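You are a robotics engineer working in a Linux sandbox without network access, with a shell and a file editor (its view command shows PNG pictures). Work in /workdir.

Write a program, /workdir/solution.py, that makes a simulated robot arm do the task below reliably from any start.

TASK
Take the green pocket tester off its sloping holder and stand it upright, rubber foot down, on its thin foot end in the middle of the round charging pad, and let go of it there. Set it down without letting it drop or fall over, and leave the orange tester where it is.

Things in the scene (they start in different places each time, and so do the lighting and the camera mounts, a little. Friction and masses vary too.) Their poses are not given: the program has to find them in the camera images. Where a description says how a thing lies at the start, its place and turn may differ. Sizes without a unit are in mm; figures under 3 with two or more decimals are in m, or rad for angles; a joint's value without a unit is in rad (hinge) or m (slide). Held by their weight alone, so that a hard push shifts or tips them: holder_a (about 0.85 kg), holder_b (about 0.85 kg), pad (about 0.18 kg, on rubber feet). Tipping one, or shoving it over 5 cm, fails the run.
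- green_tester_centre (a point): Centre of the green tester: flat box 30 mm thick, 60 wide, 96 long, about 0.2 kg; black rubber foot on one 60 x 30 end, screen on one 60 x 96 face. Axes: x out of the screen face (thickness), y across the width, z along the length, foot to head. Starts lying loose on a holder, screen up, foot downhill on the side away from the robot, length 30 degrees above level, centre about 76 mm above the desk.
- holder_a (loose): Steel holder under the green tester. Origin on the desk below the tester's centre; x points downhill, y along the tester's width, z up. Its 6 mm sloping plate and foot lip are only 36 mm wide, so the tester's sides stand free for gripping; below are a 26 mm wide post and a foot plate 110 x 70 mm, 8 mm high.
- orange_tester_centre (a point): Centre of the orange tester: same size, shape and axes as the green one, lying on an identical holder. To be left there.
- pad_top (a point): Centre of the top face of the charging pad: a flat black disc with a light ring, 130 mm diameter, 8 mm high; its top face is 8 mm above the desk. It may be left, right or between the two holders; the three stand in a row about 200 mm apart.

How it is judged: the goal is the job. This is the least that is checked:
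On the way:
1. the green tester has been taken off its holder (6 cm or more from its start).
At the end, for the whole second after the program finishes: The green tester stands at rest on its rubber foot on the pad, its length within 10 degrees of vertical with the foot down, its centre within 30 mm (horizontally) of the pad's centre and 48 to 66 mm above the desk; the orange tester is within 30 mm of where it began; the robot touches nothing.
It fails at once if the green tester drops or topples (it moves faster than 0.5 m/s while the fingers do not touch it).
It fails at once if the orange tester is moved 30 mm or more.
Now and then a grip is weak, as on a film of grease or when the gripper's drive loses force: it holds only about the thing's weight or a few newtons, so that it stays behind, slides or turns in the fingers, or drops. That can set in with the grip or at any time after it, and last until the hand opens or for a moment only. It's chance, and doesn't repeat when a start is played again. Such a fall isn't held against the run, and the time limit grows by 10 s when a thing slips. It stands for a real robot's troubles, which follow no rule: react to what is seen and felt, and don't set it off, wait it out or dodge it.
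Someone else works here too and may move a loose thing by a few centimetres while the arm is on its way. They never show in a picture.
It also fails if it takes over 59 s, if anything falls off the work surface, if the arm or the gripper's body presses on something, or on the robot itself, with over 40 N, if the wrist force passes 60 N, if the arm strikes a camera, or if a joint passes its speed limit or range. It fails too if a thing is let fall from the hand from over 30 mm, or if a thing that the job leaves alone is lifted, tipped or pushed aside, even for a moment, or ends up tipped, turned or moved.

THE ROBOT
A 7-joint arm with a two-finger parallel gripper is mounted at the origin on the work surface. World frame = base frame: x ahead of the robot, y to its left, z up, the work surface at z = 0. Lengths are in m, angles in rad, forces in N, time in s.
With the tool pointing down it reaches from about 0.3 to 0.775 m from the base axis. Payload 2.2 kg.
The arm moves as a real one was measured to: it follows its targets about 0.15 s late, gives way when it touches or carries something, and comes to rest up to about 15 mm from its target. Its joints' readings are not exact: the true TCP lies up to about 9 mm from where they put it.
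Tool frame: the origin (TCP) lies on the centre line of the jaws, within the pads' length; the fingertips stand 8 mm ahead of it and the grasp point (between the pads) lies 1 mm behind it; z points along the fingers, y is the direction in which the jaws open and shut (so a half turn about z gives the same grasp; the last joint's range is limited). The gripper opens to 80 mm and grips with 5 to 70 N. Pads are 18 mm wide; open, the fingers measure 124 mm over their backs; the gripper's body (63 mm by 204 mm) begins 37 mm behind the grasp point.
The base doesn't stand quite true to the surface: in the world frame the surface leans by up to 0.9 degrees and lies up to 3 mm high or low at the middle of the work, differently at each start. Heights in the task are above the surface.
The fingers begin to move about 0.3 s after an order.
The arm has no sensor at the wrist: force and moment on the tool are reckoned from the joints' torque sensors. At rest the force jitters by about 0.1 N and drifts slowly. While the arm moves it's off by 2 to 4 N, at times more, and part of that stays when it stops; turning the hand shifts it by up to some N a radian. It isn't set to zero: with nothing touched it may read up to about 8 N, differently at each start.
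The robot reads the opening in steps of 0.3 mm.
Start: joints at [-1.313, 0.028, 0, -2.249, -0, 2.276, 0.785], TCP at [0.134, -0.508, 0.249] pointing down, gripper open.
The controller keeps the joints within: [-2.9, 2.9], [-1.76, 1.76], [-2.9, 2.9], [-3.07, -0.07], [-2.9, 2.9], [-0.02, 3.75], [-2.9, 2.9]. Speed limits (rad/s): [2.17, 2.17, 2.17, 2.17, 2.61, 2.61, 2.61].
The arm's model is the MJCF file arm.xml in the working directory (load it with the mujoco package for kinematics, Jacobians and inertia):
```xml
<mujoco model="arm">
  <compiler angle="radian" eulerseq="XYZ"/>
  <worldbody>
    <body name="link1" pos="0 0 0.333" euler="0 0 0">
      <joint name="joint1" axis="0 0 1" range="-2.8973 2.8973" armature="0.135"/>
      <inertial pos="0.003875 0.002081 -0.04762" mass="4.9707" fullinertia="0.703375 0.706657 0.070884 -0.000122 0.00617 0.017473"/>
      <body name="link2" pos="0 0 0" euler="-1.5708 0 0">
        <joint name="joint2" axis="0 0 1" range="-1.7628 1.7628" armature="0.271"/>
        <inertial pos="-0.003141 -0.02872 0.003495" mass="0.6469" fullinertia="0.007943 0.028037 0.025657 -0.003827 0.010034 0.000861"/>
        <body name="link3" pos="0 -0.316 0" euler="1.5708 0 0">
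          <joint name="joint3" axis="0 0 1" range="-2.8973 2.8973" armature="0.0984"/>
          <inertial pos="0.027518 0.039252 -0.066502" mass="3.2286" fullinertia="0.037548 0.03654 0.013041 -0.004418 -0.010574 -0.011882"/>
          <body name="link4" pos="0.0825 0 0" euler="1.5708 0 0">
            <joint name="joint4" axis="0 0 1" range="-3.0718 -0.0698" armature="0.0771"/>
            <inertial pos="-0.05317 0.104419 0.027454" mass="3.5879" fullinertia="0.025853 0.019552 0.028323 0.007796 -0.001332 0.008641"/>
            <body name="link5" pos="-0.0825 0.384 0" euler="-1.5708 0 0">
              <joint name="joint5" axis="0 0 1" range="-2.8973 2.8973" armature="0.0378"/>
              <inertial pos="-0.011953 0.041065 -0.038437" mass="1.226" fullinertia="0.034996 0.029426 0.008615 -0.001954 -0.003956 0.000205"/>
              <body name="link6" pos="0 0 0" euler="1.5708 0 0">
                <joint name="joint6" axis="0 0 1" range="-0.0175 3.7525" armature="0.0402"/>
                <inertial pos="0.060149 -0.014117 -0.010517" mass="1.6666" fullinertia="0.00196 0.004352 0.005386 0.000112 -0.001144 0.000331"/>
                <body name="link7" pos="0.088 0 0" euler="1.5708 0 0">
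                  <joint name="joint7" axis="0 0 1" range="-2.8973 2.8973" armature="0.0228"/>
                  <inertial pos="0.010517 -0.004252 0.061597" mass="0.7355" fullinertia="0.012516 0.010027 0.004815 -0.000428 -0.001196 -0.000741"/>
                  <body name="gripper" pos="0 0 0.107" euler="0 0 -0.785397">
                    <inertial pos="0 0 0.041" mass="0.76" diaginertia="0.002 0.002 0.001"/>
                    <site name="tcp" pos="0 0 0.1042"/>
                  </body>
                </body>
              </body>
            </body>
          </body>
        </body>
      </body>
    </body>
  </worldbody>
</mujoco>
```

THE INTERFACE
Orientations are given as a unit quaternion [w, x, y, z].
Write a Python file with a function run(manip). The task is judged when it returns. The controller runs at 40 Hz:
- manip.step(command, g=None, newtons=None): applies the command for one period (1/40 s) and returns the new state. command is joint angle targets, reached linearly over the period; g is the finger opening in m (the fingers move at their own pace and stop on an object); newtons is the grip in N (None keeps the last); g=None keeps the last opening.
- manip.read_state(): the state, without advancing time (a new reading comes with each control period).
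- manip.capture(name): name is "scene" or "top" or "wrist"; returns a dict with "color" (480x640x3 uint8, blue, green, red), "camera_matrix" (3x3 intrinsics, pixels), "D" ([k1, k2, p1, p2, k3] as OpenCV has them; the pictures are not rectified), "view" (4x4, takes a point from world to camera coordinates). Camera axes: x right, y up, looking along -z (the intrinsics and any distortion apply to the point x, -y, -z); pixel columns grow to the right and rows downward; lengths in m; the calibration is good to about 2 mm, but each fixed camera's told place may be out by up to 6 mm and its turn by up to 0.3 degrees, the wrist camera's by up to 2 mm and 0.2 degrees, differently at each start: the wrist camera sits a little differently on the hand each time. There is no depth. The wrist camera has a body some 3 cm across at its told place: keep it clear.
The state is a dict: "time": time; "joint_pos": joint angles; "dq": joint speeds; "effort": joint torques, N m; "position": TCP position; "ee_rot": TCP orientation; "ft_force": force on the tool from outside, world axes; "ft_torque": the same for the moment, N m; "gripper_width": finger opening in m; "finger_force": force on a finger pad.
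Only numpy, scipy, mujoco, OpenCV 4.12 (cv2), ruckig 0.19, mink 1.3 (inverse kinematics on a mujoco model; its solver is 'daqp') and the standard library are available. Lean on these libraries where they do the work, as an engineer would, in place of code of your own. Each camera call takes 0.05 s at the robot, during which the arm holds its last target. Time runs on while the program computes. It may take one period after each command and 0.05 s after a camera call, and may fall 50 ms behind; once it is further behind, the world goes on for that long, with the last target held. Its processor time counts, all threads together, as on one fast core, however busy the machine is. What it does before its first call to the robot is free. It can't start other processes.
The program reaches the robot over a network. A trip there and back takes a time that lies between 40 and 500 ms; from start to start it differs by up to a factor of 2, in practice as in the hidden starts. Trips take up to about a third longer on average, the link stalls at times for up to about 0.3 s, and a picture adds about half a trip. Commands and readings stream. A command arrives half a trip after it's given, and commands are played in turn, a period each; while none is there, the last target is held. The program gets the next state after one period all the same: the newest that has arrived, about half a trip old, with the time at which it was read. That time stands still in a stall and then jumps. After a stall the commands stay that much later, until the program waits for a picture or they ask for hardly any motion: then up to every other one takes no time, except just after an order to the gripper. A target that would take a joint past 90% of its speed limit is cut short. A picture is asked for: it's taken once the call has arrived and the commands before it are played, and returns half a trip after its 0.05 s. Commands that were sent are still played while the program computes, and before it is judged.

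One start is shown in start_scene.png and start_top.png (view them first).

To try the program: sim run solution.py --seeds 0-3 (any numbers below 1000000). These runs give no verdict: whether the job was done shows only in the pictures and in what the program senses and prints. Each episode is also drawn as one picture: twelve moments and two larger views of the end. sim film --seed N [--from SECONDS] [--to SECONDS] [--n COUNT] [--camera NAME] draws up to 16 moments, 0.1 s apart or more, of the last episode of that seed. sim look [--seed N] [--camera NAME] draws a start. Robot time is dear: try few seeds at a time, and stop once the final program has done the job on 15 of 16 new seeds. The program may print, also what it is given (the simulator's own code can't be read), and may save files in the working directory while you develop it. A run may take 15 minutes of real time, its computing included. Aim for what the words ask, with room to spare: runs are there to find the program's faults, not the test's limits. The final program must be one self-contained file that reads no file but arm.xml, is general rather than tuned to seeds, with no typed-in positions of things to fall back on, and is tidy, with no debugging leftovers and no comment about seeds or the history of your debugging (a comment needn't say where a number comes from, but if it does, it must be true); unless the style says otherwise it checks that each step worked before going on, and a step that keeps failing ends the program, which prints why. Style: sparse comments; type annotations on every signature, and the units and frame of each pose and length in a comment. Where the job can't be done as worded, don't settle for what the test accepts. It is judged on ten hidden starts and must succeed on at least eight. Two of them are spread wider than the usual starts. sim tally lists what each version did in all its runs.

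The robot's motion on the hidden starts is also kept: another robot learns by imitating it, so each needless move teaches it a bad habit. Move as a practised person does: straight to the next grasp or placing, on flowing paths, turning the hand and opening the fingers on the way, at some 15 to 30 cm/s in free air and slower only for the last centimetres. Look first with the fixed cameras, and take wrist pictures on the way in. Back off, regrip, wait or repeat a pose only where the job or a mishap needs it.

View /workdir/start_scene.png

View /workdir/start_top.png

```bash
cd /workdir; ls -la; sim --help; sim run --help; sim look --help; sim film --help; nproc; python -V
```

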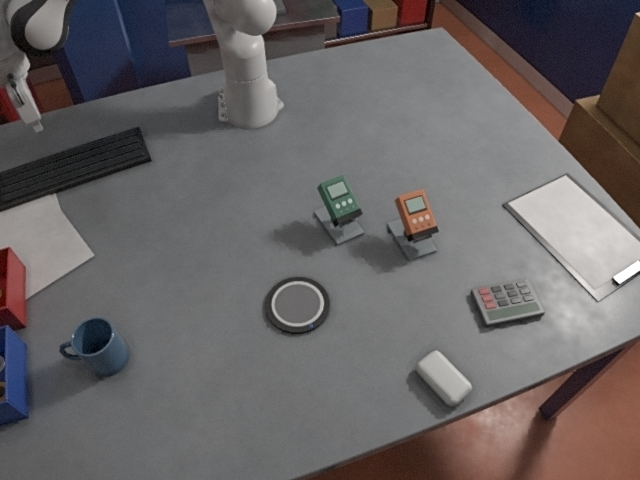

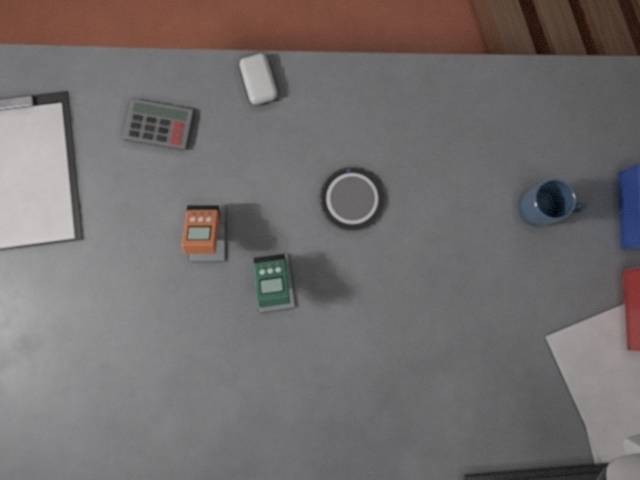

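```text
total 736
drwxr-xr-x  3 agent agent   4096 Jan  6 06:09 .
drwxr-xr-x 23 root  root    4096 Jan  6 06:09 ..
-rw-r--r--  1 agent agent   2543 Jan  1  1970 arm.xml
drwxr-xr-x  2 agent agent   4096 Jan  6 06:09 pics
-rw-r--r--  1 agent agent 393922 Jan  1  1970 start_scene.png
-rw-r--r--  1 agent agent 337364 Jan  1  1970 start_top.png
usage: sim [-h] {run,look,film,tally} ...

positional arguments:
  {run,look,film,tally}

options:
  -h, --help            show this help message and exit
usage: sim run [-h] [--seeds SEEDS] [--film] program

positional arguments:
  program

options:
  -h, --help     show this help message and exit
  --seeds SEEDS
  --film
usage: sim look [-h] [--seed SEED] [--camera CAMERA]

options:
  -h, --help       show this help message and exit
  --seed SEED
  --camera CAMERA
usage: sim film [-h] [--seed SEED] [--from START] [--to STOP] [--n N]
                [--camera CAMERA]

options:
  -h, --help       show this help message and exit
  --seed SEED
  --from START
  --to STOP
  --n N
  --camera CAMERA
4
Python 3.13.15
```

```bash
cd /workdir; for s in 0 1 2 3; do sim look --seed $s; done; sim look --seed 0 --camera wrist; ls pics; sim tally
```

```text
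picture: /workdir/pics/look_1.png
picture: /workdir/pics/look_2.png
picture: /workdir/pics/look_3.png
picture: /workdir/pics/look_4.png
picture: /workdir/pics/look_5.png
look_1.png
look_2.png
look_3.png
look_4.png
look_5.png
no runs yet
```

View /workdir/pics/look_1.png

View /workdir/pics/look_2.png

View /workdir/pics/look_3.png

View /workdir/pics/look_5.png

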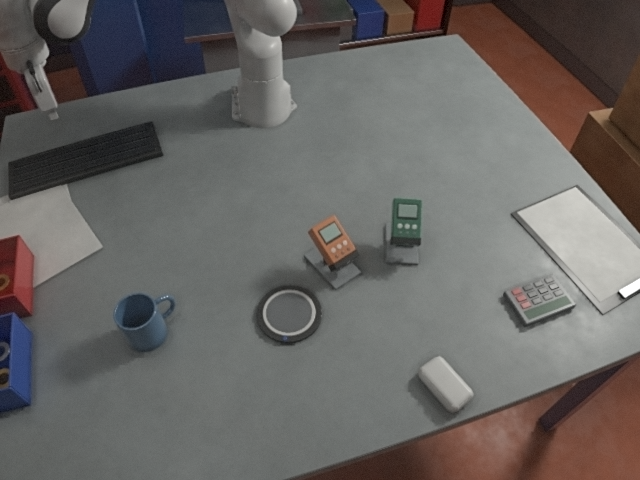

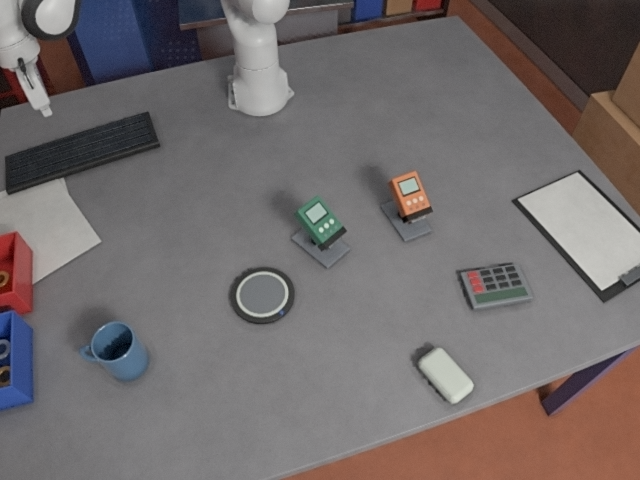

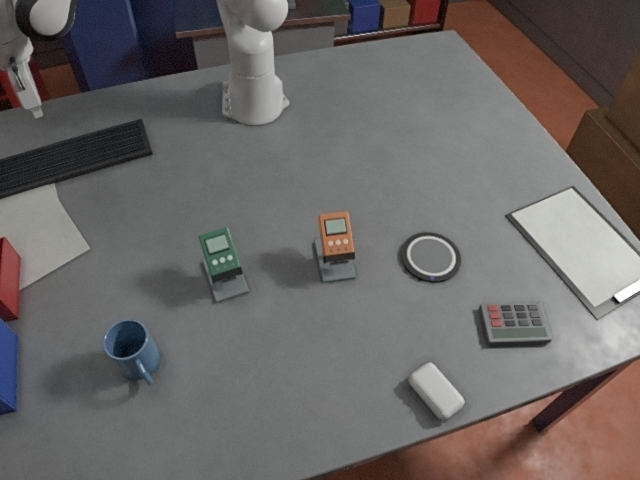

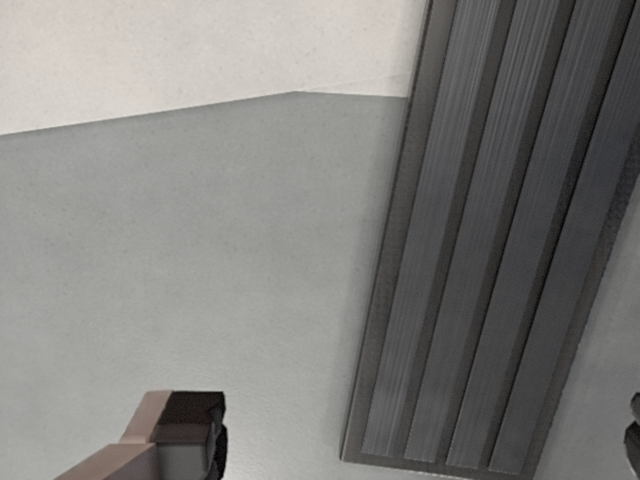

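```bash
cd /workdir; mkdir -p dev data; cat > dev/cap.py <<'E'
import pickle, time, numpy as np, os
def run(manip):
    s=manip.read_state(); print(s)
    d={'s':s}
    for n in ('top','scene','wrist'):
        d[n]=manip.capture(n); print(n, manip.read_state()['time'])
    k=len([f for f in os.listdir('/workdir/data') if f.startswith('start')])
    pickle.dump(d,open(f'/workdir/data/start_{int(abs(d["top"]["view"][0,3])*1e6)}.pkl','wb'))
    np.set_printoptions(precision=4,suppress=True)
    for n in ('top','scene','wrist'):
        print(n,d[n].keys(),d[n]['camera_matrix'],d[n]['D'],np.linalg.inv(d[n]['view']),sep='\n')
E
sim run dev/cap.py --seeds 0-1; ls data pics
```

```text
seed 0: ran (2.01 s)
  peaks (forces smoothed over 0.04 s; joint_speed as a share of its limit): {'wrist_N': 0.04, 'joint_speed': 0.0}
  printed:
    {'time': 0.0, 'joint_pos': array([-1.31310562e+00,  3.08778774e-02,  1.10896998e-04, -2.24807685e+00,
           -4.63215665e-07,  2.27634735e+00,  7.85410740e-01]), 'dq': array([-0.0026047 , -0.00118415, -0.00233209, -0.00020759,  0.00117718,
            0.00364235,  0.00044691]), 'effort': array([ -1.40455225, -31.39181618,  -1.34525607,  23.06033679,
             0.26573713,   2.96459408,   0.04358189]), 'position': array([ 0.13385129, -0.50764819,  0.24776995]), 'ee_rot': array([-0.00079691,  0.79213012, -0.61035086, -0.00103176]), 'ft_force': array([ 2.00289377,  1.71333894, -2.73357132]), 'ft_torque': array([ 0.28075931, -0.20449308,  0.07657266]), 'finger_force': 0.0, 'gripper_width': 0.080618}
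    top 0.1667
    scene 0.4083
    wrist 0.65
    top
    dict_keys(['color', 'camera_matrix', 'D', 'view'])
    [[619.2475   0.     321.7752]
     [  0.     619.2475 234.7318]
     [  0.       0.       1.    ]]
    [0.0397 0.     0.     0.     0.    ]
    [[ 0.0111  0.9944 -0.1049  0.4182]
     [-0.9999  0.0101 -0.0098 -0.0302]
     [-0.0086  0.105   0.9944  1.2627]
     [ 0.      0.      0.      1.    ]]
    scene
    dict_keys(['color', 'camera_matrix', 'D', 'view'])
    [[499.2243   0.     313.4681]
     [  0.     499.2243 242.1221]
     [  0.       0.       1.    ]]
    [-0.1316  0.      0.      0.      0.    ]
    [[ 0.2986 -0.7486  0.592   1.141 ]
     [ 0.9543  0.2254 -0.1964 -0.2236]
     [ 0.0136  0.6236  0.7816  0.8707]
     [ 0.      0.      0.      1.    ]]
    wrist
    dict_keys(['color', 'camera_matrix', 'D', 'view'])
    [[536.8553   0.     327.6342]
     [  0.     536.8553 235.7696]
     [  0.       0.       1.    ]]
    [0.0402 0.     0.     0.     0.    ]
    [[-0.9669  0.2416  0.082   0.17  ]
     [-0.2551 -0.9156 -0.3108 -0.5683]
     [-0.     -0.3214  0.9469  0.3328]
     [ 0.      0.      0.      1.    ]]
seed 1: ran (2.22 s)
  peaks (forces smoothed over 0.04 s; joint_speed as a share of its limit): {'wrist_N': 0.06, 'joint_speed': 0.0}
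  printed:
    {'time': 0.0, 'joint_pos': array([-1.31309868e+00,  3.08760911e-02,  1.01258696e-04, -2.24808657e+00,
            1.21145432e-06,  2.27636281e+00,  7.85396862e-01]), 'dq': array([-2.22079807e-03,  2.97274842e-05,  2.64454482e-03,  1.87494485e-03,
            1.34443074e-03,  1.99484028e-03,  1.24101139e-03]), 'effort': array([  0.9587113 , -30.28128417,   1.01778896,  20.7094457 ,
             0.51512464,   2.10138747,  -0.05649033]), 'position': array([ 0.13384995, -0.50764808,  0.24776803]), 'ee_rot': array([-0.00079501,  0.79213321, -0.61034686, -0.00102848]), 'ft_force': array([-0.33504039, -3.15647371, -0.74598303]), 'ft_torque': array([-0.02183306, -0.00190131, -0.01575855]), 'finger_force': 0.0, 'gripper_width': 0.080618}
    top 0.2167
    scene 0.525
    wrist 0.8333
    top
    dict_keys(['color', 'camera_matrix', 'D', 'view'])
    [[619.2475   0.     321.7752]
     [  0.     619.2475 234.7318]
     [  0.       0.       1.    ]]
    [0.0397 0.     0.     0.     0.    ]
    [[ 0.0146  0.9952 -0.0964  0.4327]
     [-0.9996  0.017   0.0238  0.0021]
     [ 0.0254  0.096   0.9951  1.2433]
     [ 0.      0.      0.      1.    ]]
    scene
    dict_keys(['color', 'camera_matrix', 'D', 'view'])
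    [[499.2243   0.     313.4681]
     [  0.     499.2243 242.1221]
     [  0.       0.       1.    ]]
    [-0.1316  0.      0.      0.      0.    ]
    [[ 0.3038 -0.7615  0.5726  1.1357]
     [ 0.9526  0.2526 -0.1696 -0.1949]
     [-0.0155  0.597   0.8021  0.8631]
     [ 0.      0.      0.      1.    ]]
    wrist
    dict_keys(['color', 'camera_matrix', 'D', 'view'])
    [[536.8553   0.     327.6342]
     [  0.     536.8553 235.7696]
     [  0.       0.       1.    ]]
    [0.0402 0.     0.     0.     0.    ]
    [[-0.9669  0.2416  0.082   0.17  ]
     [-0.2551 -0.9156 -0.3108 -0.5683]
     [-0.     -0.3214  0.9469  0.3328]
     [ 0.      0.      0.      1.    ]]
2 run
data:
start_23891.pkl
start_35796.pkl

pics:
look_1.png
look_2.png
look_3.png
look_4.png
look_5.png
```

```bash
cd /workdir; cat > dev/a.py <<'E'
import pickle,numpy as np,glob,cv2
from scipy.spatial.transform import Rotation as R
np.set_printoptions(precision=4,suppress=True)
ims=[]
for f in sorted(glob.glob('data/start*')):
    d=pickle.load(open(f,'rb'));s=d['s']
    T=np.eye(4);T[:3,:3]=R.from_quat(s['ee_rot'],scalar_first=True).as_matrix();T[:3,3]=s['position']
    print(T); print(np.linalg.inv(T)@np.linalg.inv(d['wrist']['view']))
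    for n in('top','scene'):
        im=d[n]['color'];h=cv2.cvtColor(im,cv2.COLOR_BGR2HSV)
        m=cv2.inRange(h,(60,90,40),(95,255,255));k,l,st,c=cv2.connectedComponentsWithStats(m);i=1+st[1:,4].argmax();x,y=c[i].astype(int)
        print(np.median(h[l==i],0))
        ims.append(cv2.resize(im[y-50:y+50,x-50:x+50],None,fx=5,fy=5,interpolation=cv2.INTER_CUBIC))
cv2.imwrite('pics/a.png',np.vstack([np.hstack(ims[:2]),np.hstack(ims[2:])]))
E
python dev/a.py
```

View /workdir/pics/a.png

```text
[[ 0.2549 -0.967  -0.0007  0.1339]
 [-0.967  -0.2549  0.0025 -0.5076]
 [-0.0026 -0.     -1.      0.2478]
 [ 0.      0.      0.      1.    ]]
[[ 0.0002  0.9478  0.319   0.0677]
 [ 1.     -0.0002 -0.     -0.0195]
 [ 0.      0.319  -0.9478 -0.0852]
 [ 0.      0.      0.      1.    ]]
[77. 95. 84.]
Traceback (most recent call last):
  File "/workdir/dev/a.py", line 11, in <module>
    m=cv2.inRange(h,(60,90,40),(95,255,255));k,l,st,c=cv2.connectedComponentsWithStats(m);i=1+st[1:,4].argmax();x,y=c[i].astype(int)
                                                                                              ~~~~~~~~~~~~~~~^^
ValueError: attempt to get argmax of an empty sequence
```

```text
The path /workdir/pics/a.png does not exist. Please provide a valid path.
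```

```bash
cd /workdir; sed -i 's/(60,90,40)/(55,60,25)/' dev/a.py; python dev/a.py
```

View /workdir/pics/a.png

```text
[[ 0.2549 -0.967  -0.0007  0.1339]
 [-0.967  -0.2549  0.0025 -0.5076]
 [-0.0026 -0.     -1.      0.2478]
 [ 0.      0.      0.      1.    ]]
[[ 0.0002  0.9478  0.319   0.0677]
 [ 1.     -0.0002 -0.     -0.0195]
 [ 0.      0.319  -0.9478 -0.0852]
 [ 0.      0.      0.      1.    ]]
[77. 82. 78.]
[74. 66. 88.]
[[ 0.255  -0.967  -0.0007  0.1338]
 [-0.967  -0.255   0.0025 -0.5076]
 [-0.0026 -0.     -1.      0.2478]
 [ 0.      0.      0.      1.    ]]
[[ 0.0002  0.9478  0.319   0.0677]
 [ 1.     -0.0002 -0.     -0.0195]
 [ 0.      0.319  -0.9478 -0.0852]
 [ 0.      0.      0.      1.    ]]
[76. 82. 66.]
[ 77.  80. 124.]
```

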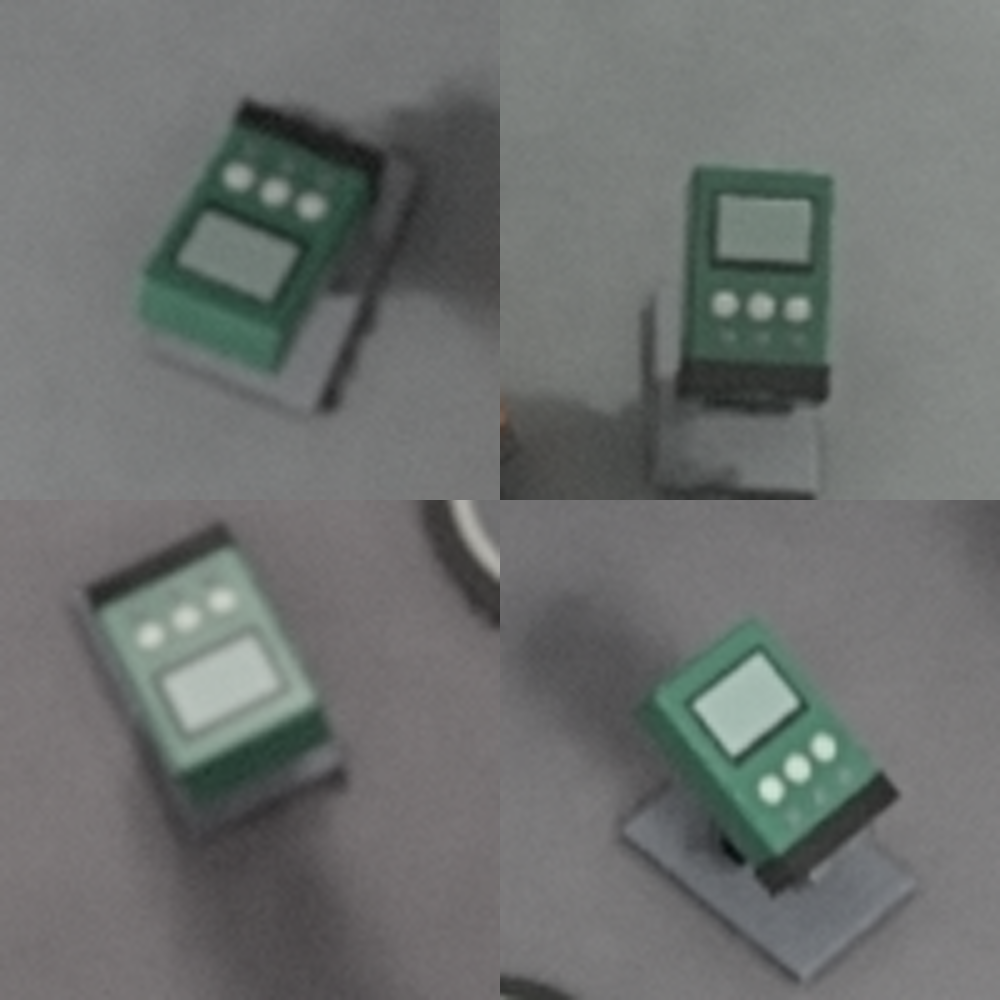

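```bash
cd /workdir; cat > dev/head.py <<'E'
"""Stand the green tester on the charging pad.

Lengths are in m and angles in rad. A pose is a 4x4 matrix; it is in the world
(base) frame unless its comment names another.
"""
from __future__ import annotations

import itertools
from dataclasses import dataclass
from typing import Any, Callable

import cv2
import mink
import mujoco
import numpy as np
import ruckig
from scipy.interpolate import BSpline
from scipy.optimize import least_squares
from scipy.spatial.transform import Rotation

Array = np.ndarray

UP = np.array([0.0, 0.0, 1.0])
HALF = np.array([0.015, 0.030, 0.048])  # m, tester frame: half its size
FOOT = 0.012  # m, length of the black foot
SLOPE = np.radians(30)  # of the tester on its holder
HOLDER_Z = 0.076  # m above the desk, tester centre on its holder
PAD_Z = 0.008  # m above the desk, top face of the pad
PAD_RADIUS = 0.065  # m
RING_RADIUS = 0.050  # m, middle of the pad's light ring


class Failure(Exception):
    """A step that did not work."""


def pose(rot: Array, pos: Array) -> Array:
    out = np.eye(4)
    out[:3, :3], out[:3, 3] = rot, pos
    return out


def turn(axis: str, angle: float) -> Array:
    return Rotation.from_euler(axis, angle).as_matrix()


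def shifted(frame: Array, offset: Array) -> Array:
    """The pose moved by an offset (m, world)."""
    return pose(frame[:3, :3], frame[:3, 3] + offset)


def apply(frame: Array, points: Array) -> Array:
    return points @ frame[:3, :3].T + frame[:3, 3]


def angle_between(a: Array, b: Array) -> float:
    return float(np.arctan2(np.linalg.norm(np.cross(a, b)), a @ b))


E
cat > dev/vision.py <<'E'
# ---------------------------------------------------------------- vision

class Picture:
    def __init__(self, shot: dict[str, Any]) -> None:
        self.matrix = np.asarray(shot["camera_matrix"], float)
        self.distortion = np.asarray(shot["D"], float)
        self.view = np.diag([1.0, -1.0, -1.0, 1.0]) @ shot["view"]  # world to OpenCV camera frame
        self.eye = np.linalg.inv(self.view)[:3, 3]  # m, world
        colour = cv2.GaussianBlur(shot["color"], (0, 0), 0.8).astype(np.float32)
        blue, green, red = cv2.split(colour)
        self.grey = (blue + green + red) / 3
        # The grey desk fills most of any picture, so it gives the white balance.
        gain = np.median((self.grey[::8, ::8, None] + 1) / (colour[::8, ::8] + 1), axis=(0, 1))
        blue, green, red = (c * float(np.clip(k, 0.88, 1.12)) for c, k in zip((blue, green, red), gain))
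        self.green = green - np.maximum(0.5 * (red + blue), np.maximum(red, blue))
        self.chroma = green - 0.5 * (red + blue)
        self.orange = np.minimum(red - green, 2 * (green - blue))

    def project(self, points: Array) -> Array:
        """Pixels of points (m, world)."""
        local = apply(self.view, points)
        xy = local[..., :2] / np.maximum(local[..., 2:], 0.01)
        r2 = np.minimum(np.sum(xy * xy, axis=-1, keepdims=True), 1.5)
        k1, k2, p1, p2, k3 = self.distortion
        bent = xy * (1 + r2 * (k1 + r2 * (k2 + r2 * k3)) + 2 * xy @ [[p2], [p1]]) + r2 * [p2, p1]
        return bent * np.diag(self.matrix)[:2] + self.matrix[:2, 2]

    def on_level(self, pixel: Array, height: float) -> Array:
        """The point (m, world) at a given height that is seen at a pixel."""
        xy = cv2.undistortPoints(np.reshape(pixel, (1, 1, 2)).astype(float), self.matrix, self.distortion)
        ray = self.view[:3, :3].T @ np.append(xy.ravel(), 1.0)
        return self.eye + ray * (height - self.eye[2]) / ray[2]

    def scale(self, point: Array) -> float:
        """Pixels per m at a point (m, world)."""
        return float(self.matrix[0, 0] / np.linalg.norm(point - self.eye))


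def sample(image: Array, pixels: Array) -> Array:
    """Image values at a 2-D array of pixels; NaN outside the image."""
    return cv2.remap(image, pixels.astype(np.float32), None, cv2.INTER_LINEAR,
                     borderMode=cv2.BORDER_CONSTANT, borderValue=float("nan"))


def find_blob(pic: Picture, colour: Array, level: float, height: float) -> Array | None:
    """Mask of the most strongly coloured tester-sized patch over the work area."""
    mask = (colour > np.maximum(level * pic.grey, 5)).astype(np.uint8)
    mask = cv2.morphologyEx(mask, cv2.MORPH_OPEN, np.ones((2, 2), np.uint8))
    count, labels, stats, centres = cv2.connectedComponentsWithStats(mask)
    strength = np.bincount(labels.ravel(), colour.ravel(), count)
    for i in 1 + np.argsort(-strength[1:])[:12]:
        spot = pic.on_level(centres[i], height)
        area = stats[i, cv2.CC_STAT_AREA] / pic.scale(spot) ** 2  # m^2
        if 0.2 < np.hypot(*spot[:2]) < 0.85 and spot[0] > 0.15 and abs(spot[1]) < 0.5 and 7e-4 < area < 0.02:
            hull = cv2.convexHull(cv2.findNonZero((labels == i).astype(np.uint8)))
            return cv2.fillConvexPoly(np.zeros_like(mask), hull, 1)
    return None


def centroid(mask: Array) -> Array:
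    moments = cv2.moments(mask, True)
    return np.array([moments["m10"], moments["m01"]]) / max(moments["m00"], 1)


def box_corners(low: Array, high: Array) -> Array:
    return np.array(list(itertools.product(*zip(low, high))))


# Corners are in m, tester frame. Faces run -x, +x, -y, +y, -z, +z.
BODY = box_corners(-HALF + FOOT * UP, HALF)
RUBBER = box_corners(-HALF, HALF * [1, 1, -1] + FOOT * UP)
FACES = np.array([[0, 1, 3, 2], [4, 5, 7, 6], [0, 1, 5, 4], [2, 3, 7, 6], [0, 2, 6, 4], [1, 3, 7, 5]])
NORMALS = np.kron(np.eye(3), [[-1.0], [1.0]])
EDGES = [(a, b, sorted(set(FACES[a]) & set(FACES[b])))
         for a, b in itertools.combinations(range(6), 2) if a // 2 != b // 2]


def faces_seen(pic: Picture, tester: Array, corners: Array, hidden: int) -> Array:
    eye = tester[:3, :3].T @ (pic.eye - tester[:3, 3])  # m, tester frame
    seen = np.sum((eye - corners[FACES[:, 0]]) * NORMALS, axis=1) > 0
    seen[hidden] = False
    return seen


def likeness(pic: Picture, blob: Array, middle: Array, tester: Array) -> float:
    """How well a pose explains the shape of the green patch and the dark foot next to it."""
    zoom = 500 / pic.scale(tester[:3, 3])
    drawn = np.zeros((2, 80, 80), np.uint8)
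    origin = pic.project(tester[:3, 3])
    for layer, corners, hidden in zip(drawn, (BODY, RUBBER), (4, 5)):
        pixels = (pic.project(apply(tester, corners)) - origin) * zoom + 40
        for face in FACES[faces_seen(pic, tester, corners, hidden)]:
            cv2.fillConvexPoly(layer, np.round(pixels[face] * 8).astype(np.int32), 1, shift=3)
    warp = np.column_stack([zoom * np.eye(2), centroid(drawn[0]) - zoom * middle])
    patch, grey = (cv2.warpAffine(image, warp, (80, 80)) for image in (blob, pic.grey))
    body, foot = drawn > 0
    overlap = np.sum(body & (patch > 0)) / max(np.sum(body | (patch > 0)), 1)
    dark = np.sum(grey[foot] < 0.5 * np.median(grey)) / (foot.sum() + 20)
    return float(overlap + 0.25 * dark)


def outline_matches(pic: Picture, tester: Array, reach: float) -> tuple[Array, Array, Array, int]:
    """Points of the green outline (m, tester frame), their pixels as found within reach (m),
    their outward normals in the image, and how many points were in view."""
    seen = faces_seen(pic, tester, BODY, 4)
    points, tangents = [], []
    for a, b, (i, j) in EDGES:
        if seen[a] != seen[b]:
            edge = BODY[j] - BODY[i]
            along = np.linspace(0.08, 0.92, int(np.linalg.norm(edge) / 0.003))
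            points.append(BODY[i] + along[:, None] * edge)
            tangents.append(np.tile(0.01 * edge, (len(along), 1)))
    if not points:
        return np.zeros((0, 3)), np.zeros((0, 2)), np.zeros((0, 2)), 0
    points, tangents = np.vstack(points), np.vstack(tangents)
    pixels = pic.project(apply(tester, points))
    normals = (pic.project(apply(tester, points + tangents)) - pixels) @ [[0, 1], [-1, 0]]
    normals /= np.linalg.norm(normals, axis=1, keepdims=True) + 1e-9
    normals *= np.sign(np.sum(normals * (pixels - pixels.mean(axis=0)), axis=1))[:, None]
    span = int(np.clip(reach * pic.scale(tester[:3, 3]), 3, 90)) + 3
    offsets = np.arange(-span, span + 1.0)
    lines = pixels[:, None] + offsets[:, None] * normals[:, None]
    chroma, green, grey = (sample(image, lines) for image in (pic.chroma, pic.green, pic.grey))
    is_green = green > np.maximum(0.04 * grey, 3)
    # A step down in colour, with no green further out: the screen and keys make steps too.
    drop = np.nan_to_num(chroma[:, :-6] - chroma[:, 6:])
    green_beyond = np.cumsum(is_green[:, ::-1], axis=1)[:, ::-1][:, 6:] > 2
    drop[~is_green[:, :-6] | green_beyond] = 0
    rows, best = np.arange(len(points)), drop.argmax(axis=1)
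    window = chroma[rows[:, None], best[:, None] + np.arange(7)]
    found = (drop[rows, best] > 4) & np.isfinite(window).all(axis=1)
    share = np.clip((window - window[:, -1:]) / np.maximum(drop[rows, best], 1)[:, None], 0, 1)
    matched = pixels + (offsets[best] + share.sum(axis=1) - 0.5)[:, None] * normals
    return points[found], matched[found], normals[found], int(np.isfinite(grey[:, span]).sum())


def fit_tester(pics: list[Picture], guess: Array, spread: Array, reaches: tuple[float, ...]) -> tuple[Array, float]:
    """Fit the tester's pose to its outline; also returns the share of the outline that agrees.

    spread: how far the guess may be off in the tester frame (3 turns in rad, 3 shifts in m).
    Several cameras each get an image offset for their calibration error.
    """
    slack = 3.0 if len(pics) > 1 else 1e-3  # pixels
    sigma = np.concatenate([spread, np.full(2 * len(pics), slack)])

    def unpack(x: Array) -> tuple[Array, Array]:
        x = x * sigma
        return guess @ pose(Rotation.from_rotvec(x[:3]).as_matrix(), x[3:6]), x[6:].reshape(-1, 2)

    def misses(x: Array) -> Array:
        tester, offsets = unpack(x)
        return np.concatenate([np.sum((pic.project(apply(tester, pts)) + off - pix) * normals, axis=1)
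                               for pic, off, (pts, pix, normals, _) in zip(pics, offsets, matches)])

    def residuals(x: Array, soft: float) -> Array:
        miss = misses(x)
        return np.concatenate([0.5 * soft * np.sign(miss) * np.sqrt(np.log1p((miss / soft) ** 2)), x])

    x = np.zeros(len(sigma))
    for reach in reaches:
        tester, offsets = unpack(x)
        matches = [outline_matches(pic, shifted(tester, pic.view[:2, :3].T @ off / pic.scale(tester[:3, 3])), reach)
                   for pic, off in zip(pics, offsets)]
        soft = max(1.0, 0.15 * reach * max(pic.scale(tester[:3, 3]) for pic in pics))
        x = least_squares(residuals, x, args=(soft,), method="lm", xtol=1e-3, ftol=1e-3, max_nfev=120).x
    return unpack(x)[0], float(np.sum(np.abs(misses(x)) < 2) / max(sum(m[3] for m in matches), 30))


# Ways the tester can rest: its turn at zero heading, and its centre's height (m) above its support.
ON_HOLDER = (turn("y", SLOPE - np.pi / 2), HOLDER_Z)
RESTING = [ON_HOLDER, (turn("y", -np.pi / 2), HALF[0]), (turn("y", -np.pi / 2) @ turn("z", np.pi / 2), HALF[1]),
           (np.eye(3), HALF[2]), (turn("y", np.pi), HALF[2])]
FREE = np.array([0.3, 0.3, 0.3, 0.02, 0.02, 0.02])
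SEATED = np.array([0.3, 0.02, 0.15, 0.02, 0.02, 0.02])


def locate_tester(pics: list[Picture], rests: list[tuple[Array, float]]) -> tuple[Array, float]:
    """The green tester's pose, with no earlier guess, and how well it fits."""
    blobs = [(pic, find_blob(pic, pic.green, 0.08, HALF[2])) for pic in pics]
    blobs = [(pic, blob, centroid(blob)) for pic, blob in blobs if blob is not None]
    if not blobs:
        raise Failure("the green tester is not in view")
    guesses = []
    for rot, height in rests:
        spots = np.array([pic.on_level(middle, height) for pic, _, middle in blobs])
        for heading in np.radians(np.arange(0, 360, 15)):
            guess = pose(turn("z", heading) @ rot, spots.mean(axis=0))
            guess = shifted(guess, -0.5 * FOOT * guess[:3, 2])
            score = np.mean([likeness(*blob, guess) for blob in blobs]) - 3 * spots.std(axis=0).sum()
            guesses.append((score, guess))
    guesses.sort(key=lambda item: -item[0])
    fits = []
    for _, guess in guesses[:len(rests)]:
        tester, quality = fit_tester([blob[0] for blob in blobs], guess, FREE, (0.02, 0.008, 0.004))
        fits.append((quality + 3 * np.mean([likeness(*blob, tester) for blob in blobs]), tester, quality))
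    return max(fits, key=lambda item: item[0])[1:]


def locate_orange(pics: list[Picture]) -> Array:
    """The orange tester's centre (m, world)."""
    for pic in pics:
        blob = find_blob(pic, pic.orange, 0.2, HOLDER_Z)
        if blob is not None:
            return pic.on_level(centroid(blob), HOLDER_Z + 0.005)
    raise Failure("the orange tester is not in view")


def locate_pad(pic: Picture, near: Array, within: float) -> tuple[Array, float]:
    """The centre of the pad's top (m, world) within a distance of a point, and the share of its ring seen."""
    cell = 0.002  # m
    half = int(PAD_RADIUS / cell)
    ticks = cell * np.arange(-int(within / cell) - half, int(within / cell) + half + 1)
    grid = near + np.stack([*np.meshgrid(ticks, ticks), np.zeros((len(ticks),) * 2)], axis=-1)
    plan = np.log(np.nan_to_num(sample(pic.grey, pic.project(grid)), nan=255.0) + 10)
    lines = np.minimum(cv2.morphologyEx(plan, cv2.MORPH_TOPHAT, np.ones((7, 7), np.uint8)), 0.3)
    radius = cell * np.hypot(*np.mgrid[-half:half + 1, -half:half + 1])
    ring = np.abs(radius - RING_RADIUS) < 0.003
    beside = ~ring & (np.abs(radius - RING_RADIUS) < 0.010)
    score = cv2.filter2D(lines, -1, ring / ring.sum() - beside / beside.sum())[half:-half, half:-half]
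    centre = grid[half:-half, half:-half][np.unravel_index(score.argmax(), score.shape)]

    angles = np.linspace(0, 2 * np.pi, 120, endpoint=False)
    spokes = np.column_stack([np.cos(angles), np.sin(angles), 0 * angles])
    radii = RING_RADIUS + 0.0005 * np.arange(-20, 21)
    profile = sample(pic.grey, pic.project(centre + spokes[:, None] * radii[:, None]))
    inner, outer = profile[:, :4].mean(axis=1), profile[:, -4:].mean(axis=1)
    peak = profile.max(axis=1)
    found = (peak > 1.15 * inner) & (peak > 1.5 * outer)
    if found.sum() < 15:
        return centre, 0.0
    weight = np.maximum(profile - ((peak + np.maximum(inner, outer)) / 2)[:, None], 0)[found]
    points = centre + spokes[found] * (weight @ radii / weight.sum(axis=1))[:, None]

    def misses(c: Array) -> Array:
        """Distance (mm) from the ring, of the points slid along their rays to the height of c."""
        level = pic.eye + (points - pic.eye) * (c[2] - pic.eye[2]) / (centre[2] - pic.eye[2])
        return 1000 * (np.linalg.norm(level - c, axis=1) - RING_RADIUS)

    # Only from close by does the ring's size tell its height.
    trust = 100 if pic.scale(centre) > 1500 else 3000
    fit = least_squares(lambda c: np.append(misses(c), trust * (c[2] - centre[2])), centre, loss="soft_l1", f_scale=0.5)
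    return fit.x, float(np.sum(np.abs(misses(fit.x)) < 1.5) / len(angles))


E
cat > dev/v.py <<'E'
import sys,pickle,glob,time
exec(open('dev/head.py').read()+open('dev/vision.py').read())
np.set_printoptions(precision=4,suppress=True)
def draw(shot,T=None,pad=None,crop=None):
    p=Picture(shot);im=shot['color'].copy();z=1;o=np.zeros(2)
    if crop:
        c=p.project(T[:3,3] if T is not None else pad).astype(int);o=c-crop;z=240/crop
        im=cv2.warpAffine(im,np.array([[z,0,-z*o[0]],[0,z,-z*o[1]]],float),(480,480),flags=cv2.INTER_CUBIC)
    if T is not None:
      for C,col in((BODY,(0,0,255)),(RUBBER,(0,255,255))):
        px=(p.project(apply(T,C))-o)*z
        for f in FACES[faces_seen(p,T,C,4 if C is BODY else 5)]: cv2.polylines(im,[(px[f]*8).astype(np.int32)],True,col,1,cv2.LINE_AA,3)
    if pad is not None:
        a=np.linspace(0,6.283,60)
        for r in(RING_RADIUS,PAD_RADIUS):
            px=(p.project(pad+r*np.c_[np.cos(a),np.sin(a),0*a])-o)*z
            cv2.polylines(im,[(px*8).astype(np.int32)],True,(255,0,255),1,cv2.LINE_AA,3)
    return im
if __name__=='__main__':
  rows=[]
  for f in sorted(glob.glob('data/start*')):
    d=pickle.load(open(f,'rb'));t=time.time()
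    P=[Picture(d[n]) for n in('top','scene')];t1=time.time()
    T,q=locate_tester(P,[ON_HOLDER]);t2=time.time()
    print(T,q,np.degrees(np.arcsin(T[2,2])),locate_orange(P),locate_orange(P[1:]));t3=time.time()
    pads=[locate_pad(p,np.array([.52,0,PAD_Z]),.4) for p in P];print(pads,t1-t,t2-t1,t3-t2,time.time()-t3)
    t=time.time();print(locate_tester(P,RESTING),time.time()-t)
    rows.append(np.hstack([draw(d[n],T,None,45) for n in('top','scene')]+[draw(d['top'],None,pads[0][0],45)]))
  cv2.imwrite('pics/a.png',np.vstack(rows))
E
OMP_NUM_THREADS=1 python dev/v.py
```

View /workdir/pics/a.png

```text
[[ 0.4619  0.4115 -0.7857  0.5502]
 [-0.2927  0.9069  0.303   0.1781]
 [ 0.8373  0.09    0.5393  0.0763]
 [ 0.      0.      0.      1.    ]] 0.9698275862068966 32.63797968237749 [0.5556 0.0083 0.081 ] [0.5532 0.0127 0.081 ]
[(array([ 0.6531, -0.1097, -0.0186]), 1.0), (array([ 0.6353, -0.1053, -0.0047]), 1.0)] 0.06471824645996094 0.11897921562194824 0.010731220245361328 0.18097662925720215
(array([[ 0.4771,  0.4072, -0.7788,  0.55  ],
       [-0.2951,  0.909 ,  0.2944,  0.1782],
       [ 0.8278,  0.0894,  0.5538,  0.0769],
       [ 0.    ,  0.    ,  0.    ,  1.    ]]), 0.9612068965517241) 0.5507256984710693
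[[ 0.5044 -0.4231 -0.7527  0.5192]
 [ 0.1657  0.9029 -0.3965  0.0049]
 [ 0.8474  0.0752  0.5255  0.0588]
 [ 0.      0.      0.      1.    ]] 0.9741379310344828 31.70493449679876 [0.5095 0.2057 0.081 ] [0.5242 0.2004 0.081 ]
[(array([ 0.6095, -0.1474, -0.0296]), 1.0), (array([ 0.5993, -0.149 , -0.0159]), 1.0)] 0.014670133590698242 0.11999726295471191 0.011436939239501953 0.16884732246398926
(array([[ 0.9524, -0.2592,  0.1606,  0.4948],
       [ 0.298 ,  0.9028, -0.31  ,  0.0037],
       [-0.0647,  0.3431,  0.9371,  0.0526],
       [ 0.    ,  0.    ,  0.    ,  1.    ]]), 0.6336206896551724) 0.7765071392059326
```

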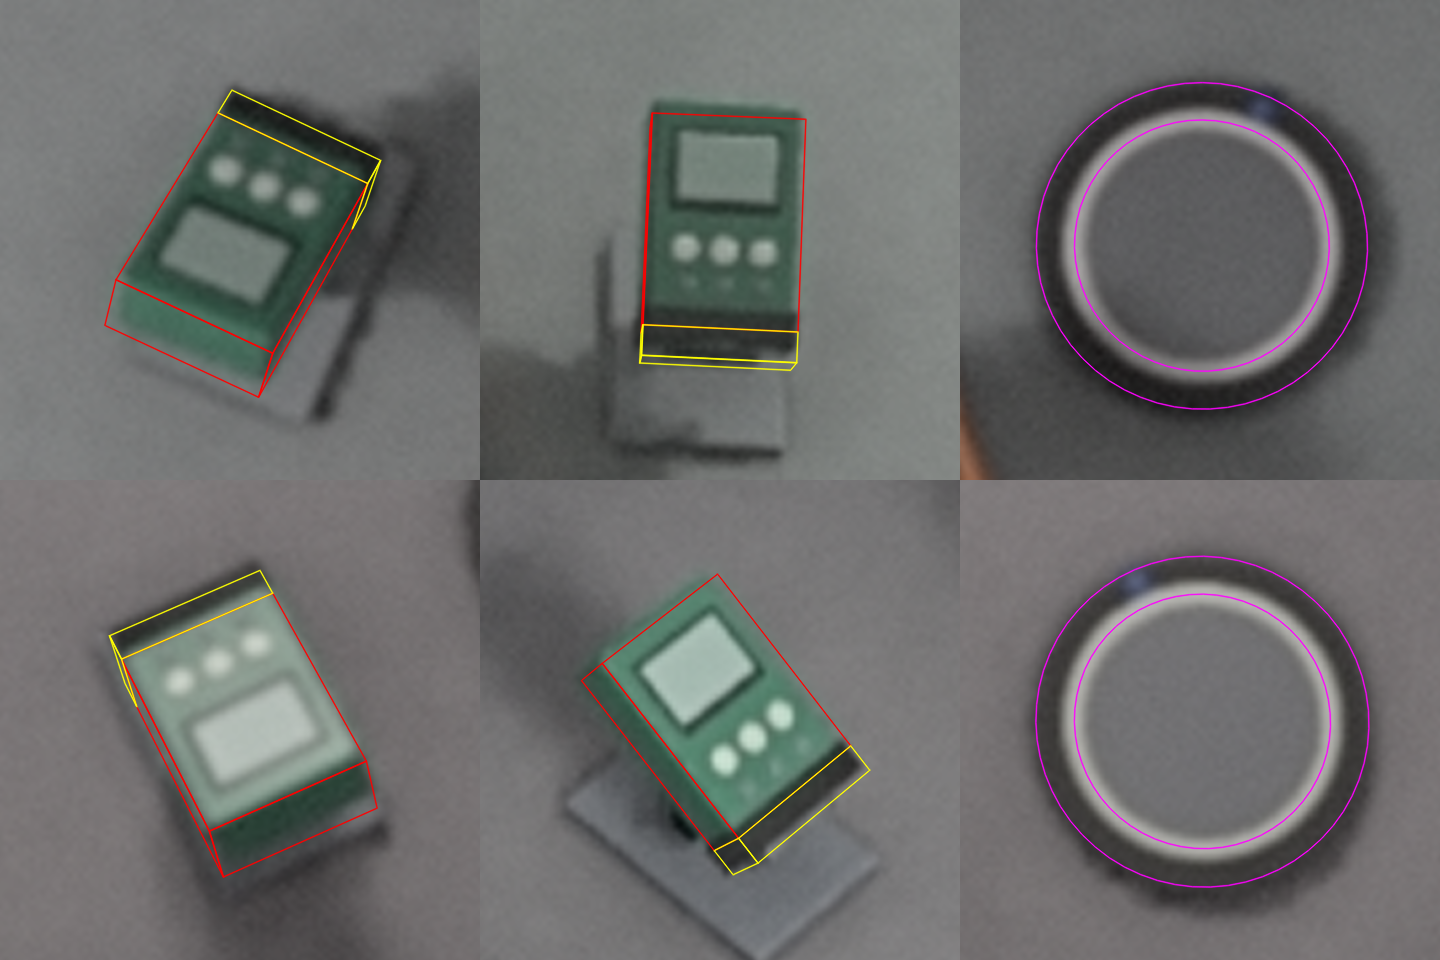

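```bash
cd /workdir; sed -i 's/^RING_RADIUS = 0.050/RING_RADIUS = 0.0525/' dev/head.py
python - <<'E'
s=open('dev/vision.py').read()
s=s.replace('''def fit_tester(pics: list[Picture], guess: Array, spread: Array, reaches: tuple[float, ...]) -> tuple[Array, float]:''','''def fit_tester(pics: list[Picture], guess: Array, spread: Array, reaches: tuple[float, ...],
               axes: Array = np.eye(3)) -> tuple[Array, float]:''')
s=s.replace("may be off in the tester frame (3 turns in rad, 3 shifts in m).","may be off about (rad) and along (m) the columns of axes (world).")
s=s.replace('''        return guess @ pose(Rotation.from_rotvec(x[:3]).as_matrix(), x[3:6]), x[6:].reshape(-1, 2)''','''        rot = cv2.Rodrigues(axes @ x[:3])[0] @ guess[:3, :3]
        return pose(rot, guess[:3, 3] + axes @ x[3:6]), x[6:].reshape(-1, 2)''')
s=s.replace("SEATED = np.array([0.3, 0.02, 0.15, 0.02, 0.02, 0.02])","SEATED = np.array([0.008, 0.008, 0.3, 0.02, 0.02, 0.004])")
s=s.replace("rests: list[tuple[Array, float]])","rests: list[tuple[Array, float]], spread: Array)").replace("guess, FREE, (0.02","guess, spread, (0.02")
s=s.replace("trust = 100 if pic.scale(centre) > 1500 else 3000","trust = 100 if pic.scale(centre) > 1500 else 1e5")
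s=s.replace('''    fit = least_squares(lambda c: np.append(misses(c), trust * (c[2] - centre[2])), centre, loss="soft_l1", f_scale=0.5)''','''    fit = least_squares(lambda c: np.append(misses(c), trust * (c[2] - centre[2])), centre,
                        loss="soft_l1", f_scale=0.5, xtol=1e-5)''')
open('dev/vision.py','w').write(s)
s=open('dev/v.py').read().replace("[ON_HOLDER])","[ON_HOLDER],SEATED)").replace("P,RESTING)","P,RESTING,FREE)");open('dev/v.py','w').write(s)
E
OMP_NUM_THREADS=1 python dev/v.py
cat > dev/probe.py <<'E'
PERIOD=0.025
class Kinematics:
    def __init__(self):
        self.model = mujoco.MjModel.from_xml_path("arm.xml")
        self.model.jnt_range[:] += [0.08, -0.08]
        self.config = mink.Configuration(self.model)
        self.hand = mink.FrameTask("tcp", "site", position_cost=1.0, orientation_cost=0.3, lm_damping=0.3)
        self.posture = mink.PostureTask(self.model, cost=[0.003,0.003,0.01,0.003,0.003,0.003,0.003])
        self.limits = [mink.ConfigurationLimit(self.model)]
    def forward(self,q):
        d=self.config.data; d.qpos[:]=q; mujoco.mj_kinematics(self.model,d)
        return pose(d.site_xmat[0].reshape(3,3),d.site_xpos[0])
    def inverse(self,target,seed):
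        self.config.update(seed); self.hand.set_target(mink.SE3.from_matrix(target))
        for _ in range(30):
            self.posture.set_target(self.config.q)
            v=mink.solve_ik(self.config,[self.hand,self.posture],1.0,"daqp",limits=self.limits)
            self.config.integrate_inplace(v,1.0)
            if np.abs(v).max()<1e-3: break
        return self.config.q
def run(manip):
    K=Kinematics(); s=manip.read_state(); q=s['joint_pos'].copy()
    P=[Picture(manip.capture(n)) for n in('top','scene')]
    T,_=locate_tester(P,[ON_HOLDER],SEATED); pad,_=locate_pad(P[0],np.array([.52,0,PAD_Z]),.4)
    def go(targets,dur,g=None):
        nonlocal q
        qs=[q]
        for t in targets: qs.append(K.inverse(t,qs[-1]))
        k=min(3,len(qs)-1); sp=BSpline(np.r_[[0]*k,np.linspace(0,1,len(qs)-k+1),[1]*k],np.array(qs),k)
        for u in np.linspace(0,1,int(dur*40)):
            manip.step(sp(u**3*(10-15*u+6*u*u)),g)
        q=qs[-1]; print(q.round(2))
    def wait(t,g=None,n=None):
        for _ in range(int(t*40)): s=manip.step(q,g,n)
        return s
    phi=np.radians(25)
    G=pose(turn('y',phi)@turn('x',np.pi),[0,0,.025])
    pre=T@G@pose(np.eye(3),[0,0,-.08])
    go([shifted(pre,.05*UP),pre],4); manip.capture('wrist'); s=wait(1)
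    w=Picture(manip.capture('wrist')); T2,ql=fit_tester([w],T,SEATED,(.02,.006,.002)); print(T2,ql)
    e=K.forward(q)[:3,3]-s['position']; print('err',e)
    go([shifted(T2@G,e)],1.5); wait(.7); manip.capture('wrist'); wait(1.2,0.0,40); manip.capture('wrist')
    U=pose(turn('z',np.arctan2(pad[1],pad[0])),pad+.048*UP)
    a=T2@G; b=U@G
    go([shifted(a,.13*UP),shifted(b,.2*UP),shifted(b,.04*UP)],4); manip.capture('wrist'); s=wait(1); manip.capture('wrist')
    e=K.forward(q)[:3,3]-s['position']; print('err',e)
    go([shifted(b,e-.008*UP)],3); wait(.7); manip.capture('wrist'); wait(1.2,.08); go([b@pose(np.eye(3),[0,0,-.08])],1.2); wait(.3); manip.capture('wrist');manip.capture('top');manip.capture('scene')
E
cat > dev/wrap.py <<'E'

_run=run
class _M:
    def __init__(s,m): s.m=m; s.log=[]; s.shots=[]
    def step(s,c,g=None,newtons=None):
        r=s.m.step(c,g,newtons); s.log.append((np.array(c),g,newtons,r)); return r
    def read_state(s): return s.m.read_state()
    def capture(s,n):
        r=s.m.capture(n); s.shots.append((n,len(s.log),s.m.read_state(),r)); return r
def run(manip):
    import pickle,time as _t
    np.set_printoptions(precision=4,suppress=True,linewidth=150)
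    m=_M(manip)
    try: _run(m)
    finally:
        name='/workdir/data/run_%d_%d.pkl'%(int(_t.time())%1000000,int(abs(m.shots[0][3]['view'][0,3])*1e6))
        pickle.dump((m.log,m.shots),open(name,'wb')); print(name)
E
cat dev/head.py dev/vision.py dev/probe.py dev/wrap.py > dev/p.py; sim run dev/p.py --seeds 0-1
```

```text
[[ 0.4638  0.3719 -0.8041  0.5492]
 [-0.1882  0.9283  0.3207  0.1785]
 [ 0.8657  0.0026  0.5005  0.0722]
 [ 0.      0.      0.      1.    ]] 0.9525862068965517 30.03518838227008 [0.5556 0.0083 0.081 ] [0.5532 0.0127 0.081 ]
[(array([ 0.6524, -0.11  ,  0.008 ]), 0.31666666666666665), (array([ 0.6453, -0.1056,  0.008 ]), 0.275)] 0.0348968505859375 0.09561610221862793 0.008419036865234375 0.14232707023620605
(array([[ 0.4771,  0.4072, -0.7788,  0.55  ],
       [-0.2951,  0.909 ,  0.2944,  0.1782],
       [ 0.8278,  0.0894,  0.5538,  0.0769],
       [ 0.    ,  0.    ,  0.    ,  1.    ]]), 0.9612068965517241) 0.4657011032104492
[[ 0.4466 -0.4565 -0.7695  0.5217]
 [ 0.227   0.8897 -0.3961  0.0045]
 [ 0.8655  0.0022  0.501   0.0704]
 [ 0.      0.      0.      1.    ]] 0.9827586206896551 30.06300221109872 [0.5095 0.2057 0.081 ] [0.5242 0.2004 0.081 ]
[(array([ 0.6007, -0.1391,  0.008 ]), 0.3), (array([ 0.6141, -0.1551,  0.008 ]), 0.3)] 0.010539770126342773 0.09527349472045898 0.008891820907592773 0.0932624340057373
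(array([[ 0.9524, -0.2592,  0.1606,  0.4948],
       [ 0.298 ,  0.9028, -0.31  ,  0.0037],
       [-0.0647,  0.3431,  0.9371,  0.0526],
       [ 0.    ,  0.    ,  0.    ,  1.    ]]), 0.6336206896551724) 0.5774025917053223
seed 0: ran (24.17 s, 0.11 s of it while the program computed)
  peaks (forces smoothed over 0.04 s; joint_speed as a share of its limit): {'wrist_N': 7.02, 'joint_speed': 0.57}
  printed:
    [-1.4  -0.57  1.94 -2.55 -0.01  3.1   1.86]
    [[ 0.4612  0.3483 -0.8161  0.5539]
     [-0.176   0.9374  0.3006  0.1796]
     [ 0.8697  0.005   0.4936  0.0774]
     [ 0.      0.      0.      1.    ]] 0.9913793103448276
    err [ 0.003  -0.0001 -0.0004]
    [-1.81 -0.7   2.26 -2.4  -0.03  3.25  1.84]
    [-0.67  1.08  0.84 -1.17 -0.64  1.53  1.09]
    err [ 0.0018 -0.0019  0.0036]
    [-0.65  1.15  0.81 -1.15 -0.67  1.58  1.08]
    [-0.51  1.18  0.82 -0.81 -0.66  1.35  1.01]
    /workdir/data/run_216166_23891.pkl
seed 1: ran (24.99 s, 0.09 s of it while the program computed)
  peaks (forces smoothed over 0.04 s; joint_speed as a share of its limit): {'wrist_N': 4.39, 'joint_speed': 0.57}
  printed:
    [-0.35  0.05  0.36 -2.59  1.75  2.89 -1.37]
    [[ 0.4497 -0.4655 -0.7623  0.5263]
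     [ 0.2406  0.885  -0.3985 -0.0043]
     [ 0.8602 -0.0041  0.51    0.0735]
     [ 0.      0.      0.      1.    ]] 1.0
    err [ 0.0031 -0.0006 -0.0001]
    [-0.32  0.35  0.35 -2.34  1.97  2.97 -1.66]
    [-0.35  0.73  0.15 -1.5  -0.1   1.78  0.84]
    err [ 0.0035 -0.002   0.0035]
    [-0.34  0.81  0.14 -1.47 -0.1   1.84  0.84]
    [-0.33  0.8   0.15 -1.28 -0.1   1.63  0.84]
    /workdir/data/run_216166_35796.pkl
seed 0 drawn, picture: /workdir/pics/film_4_0.png
seed 1 drawn, picture: /workdir/pics/film_4_1.png
2 run
```

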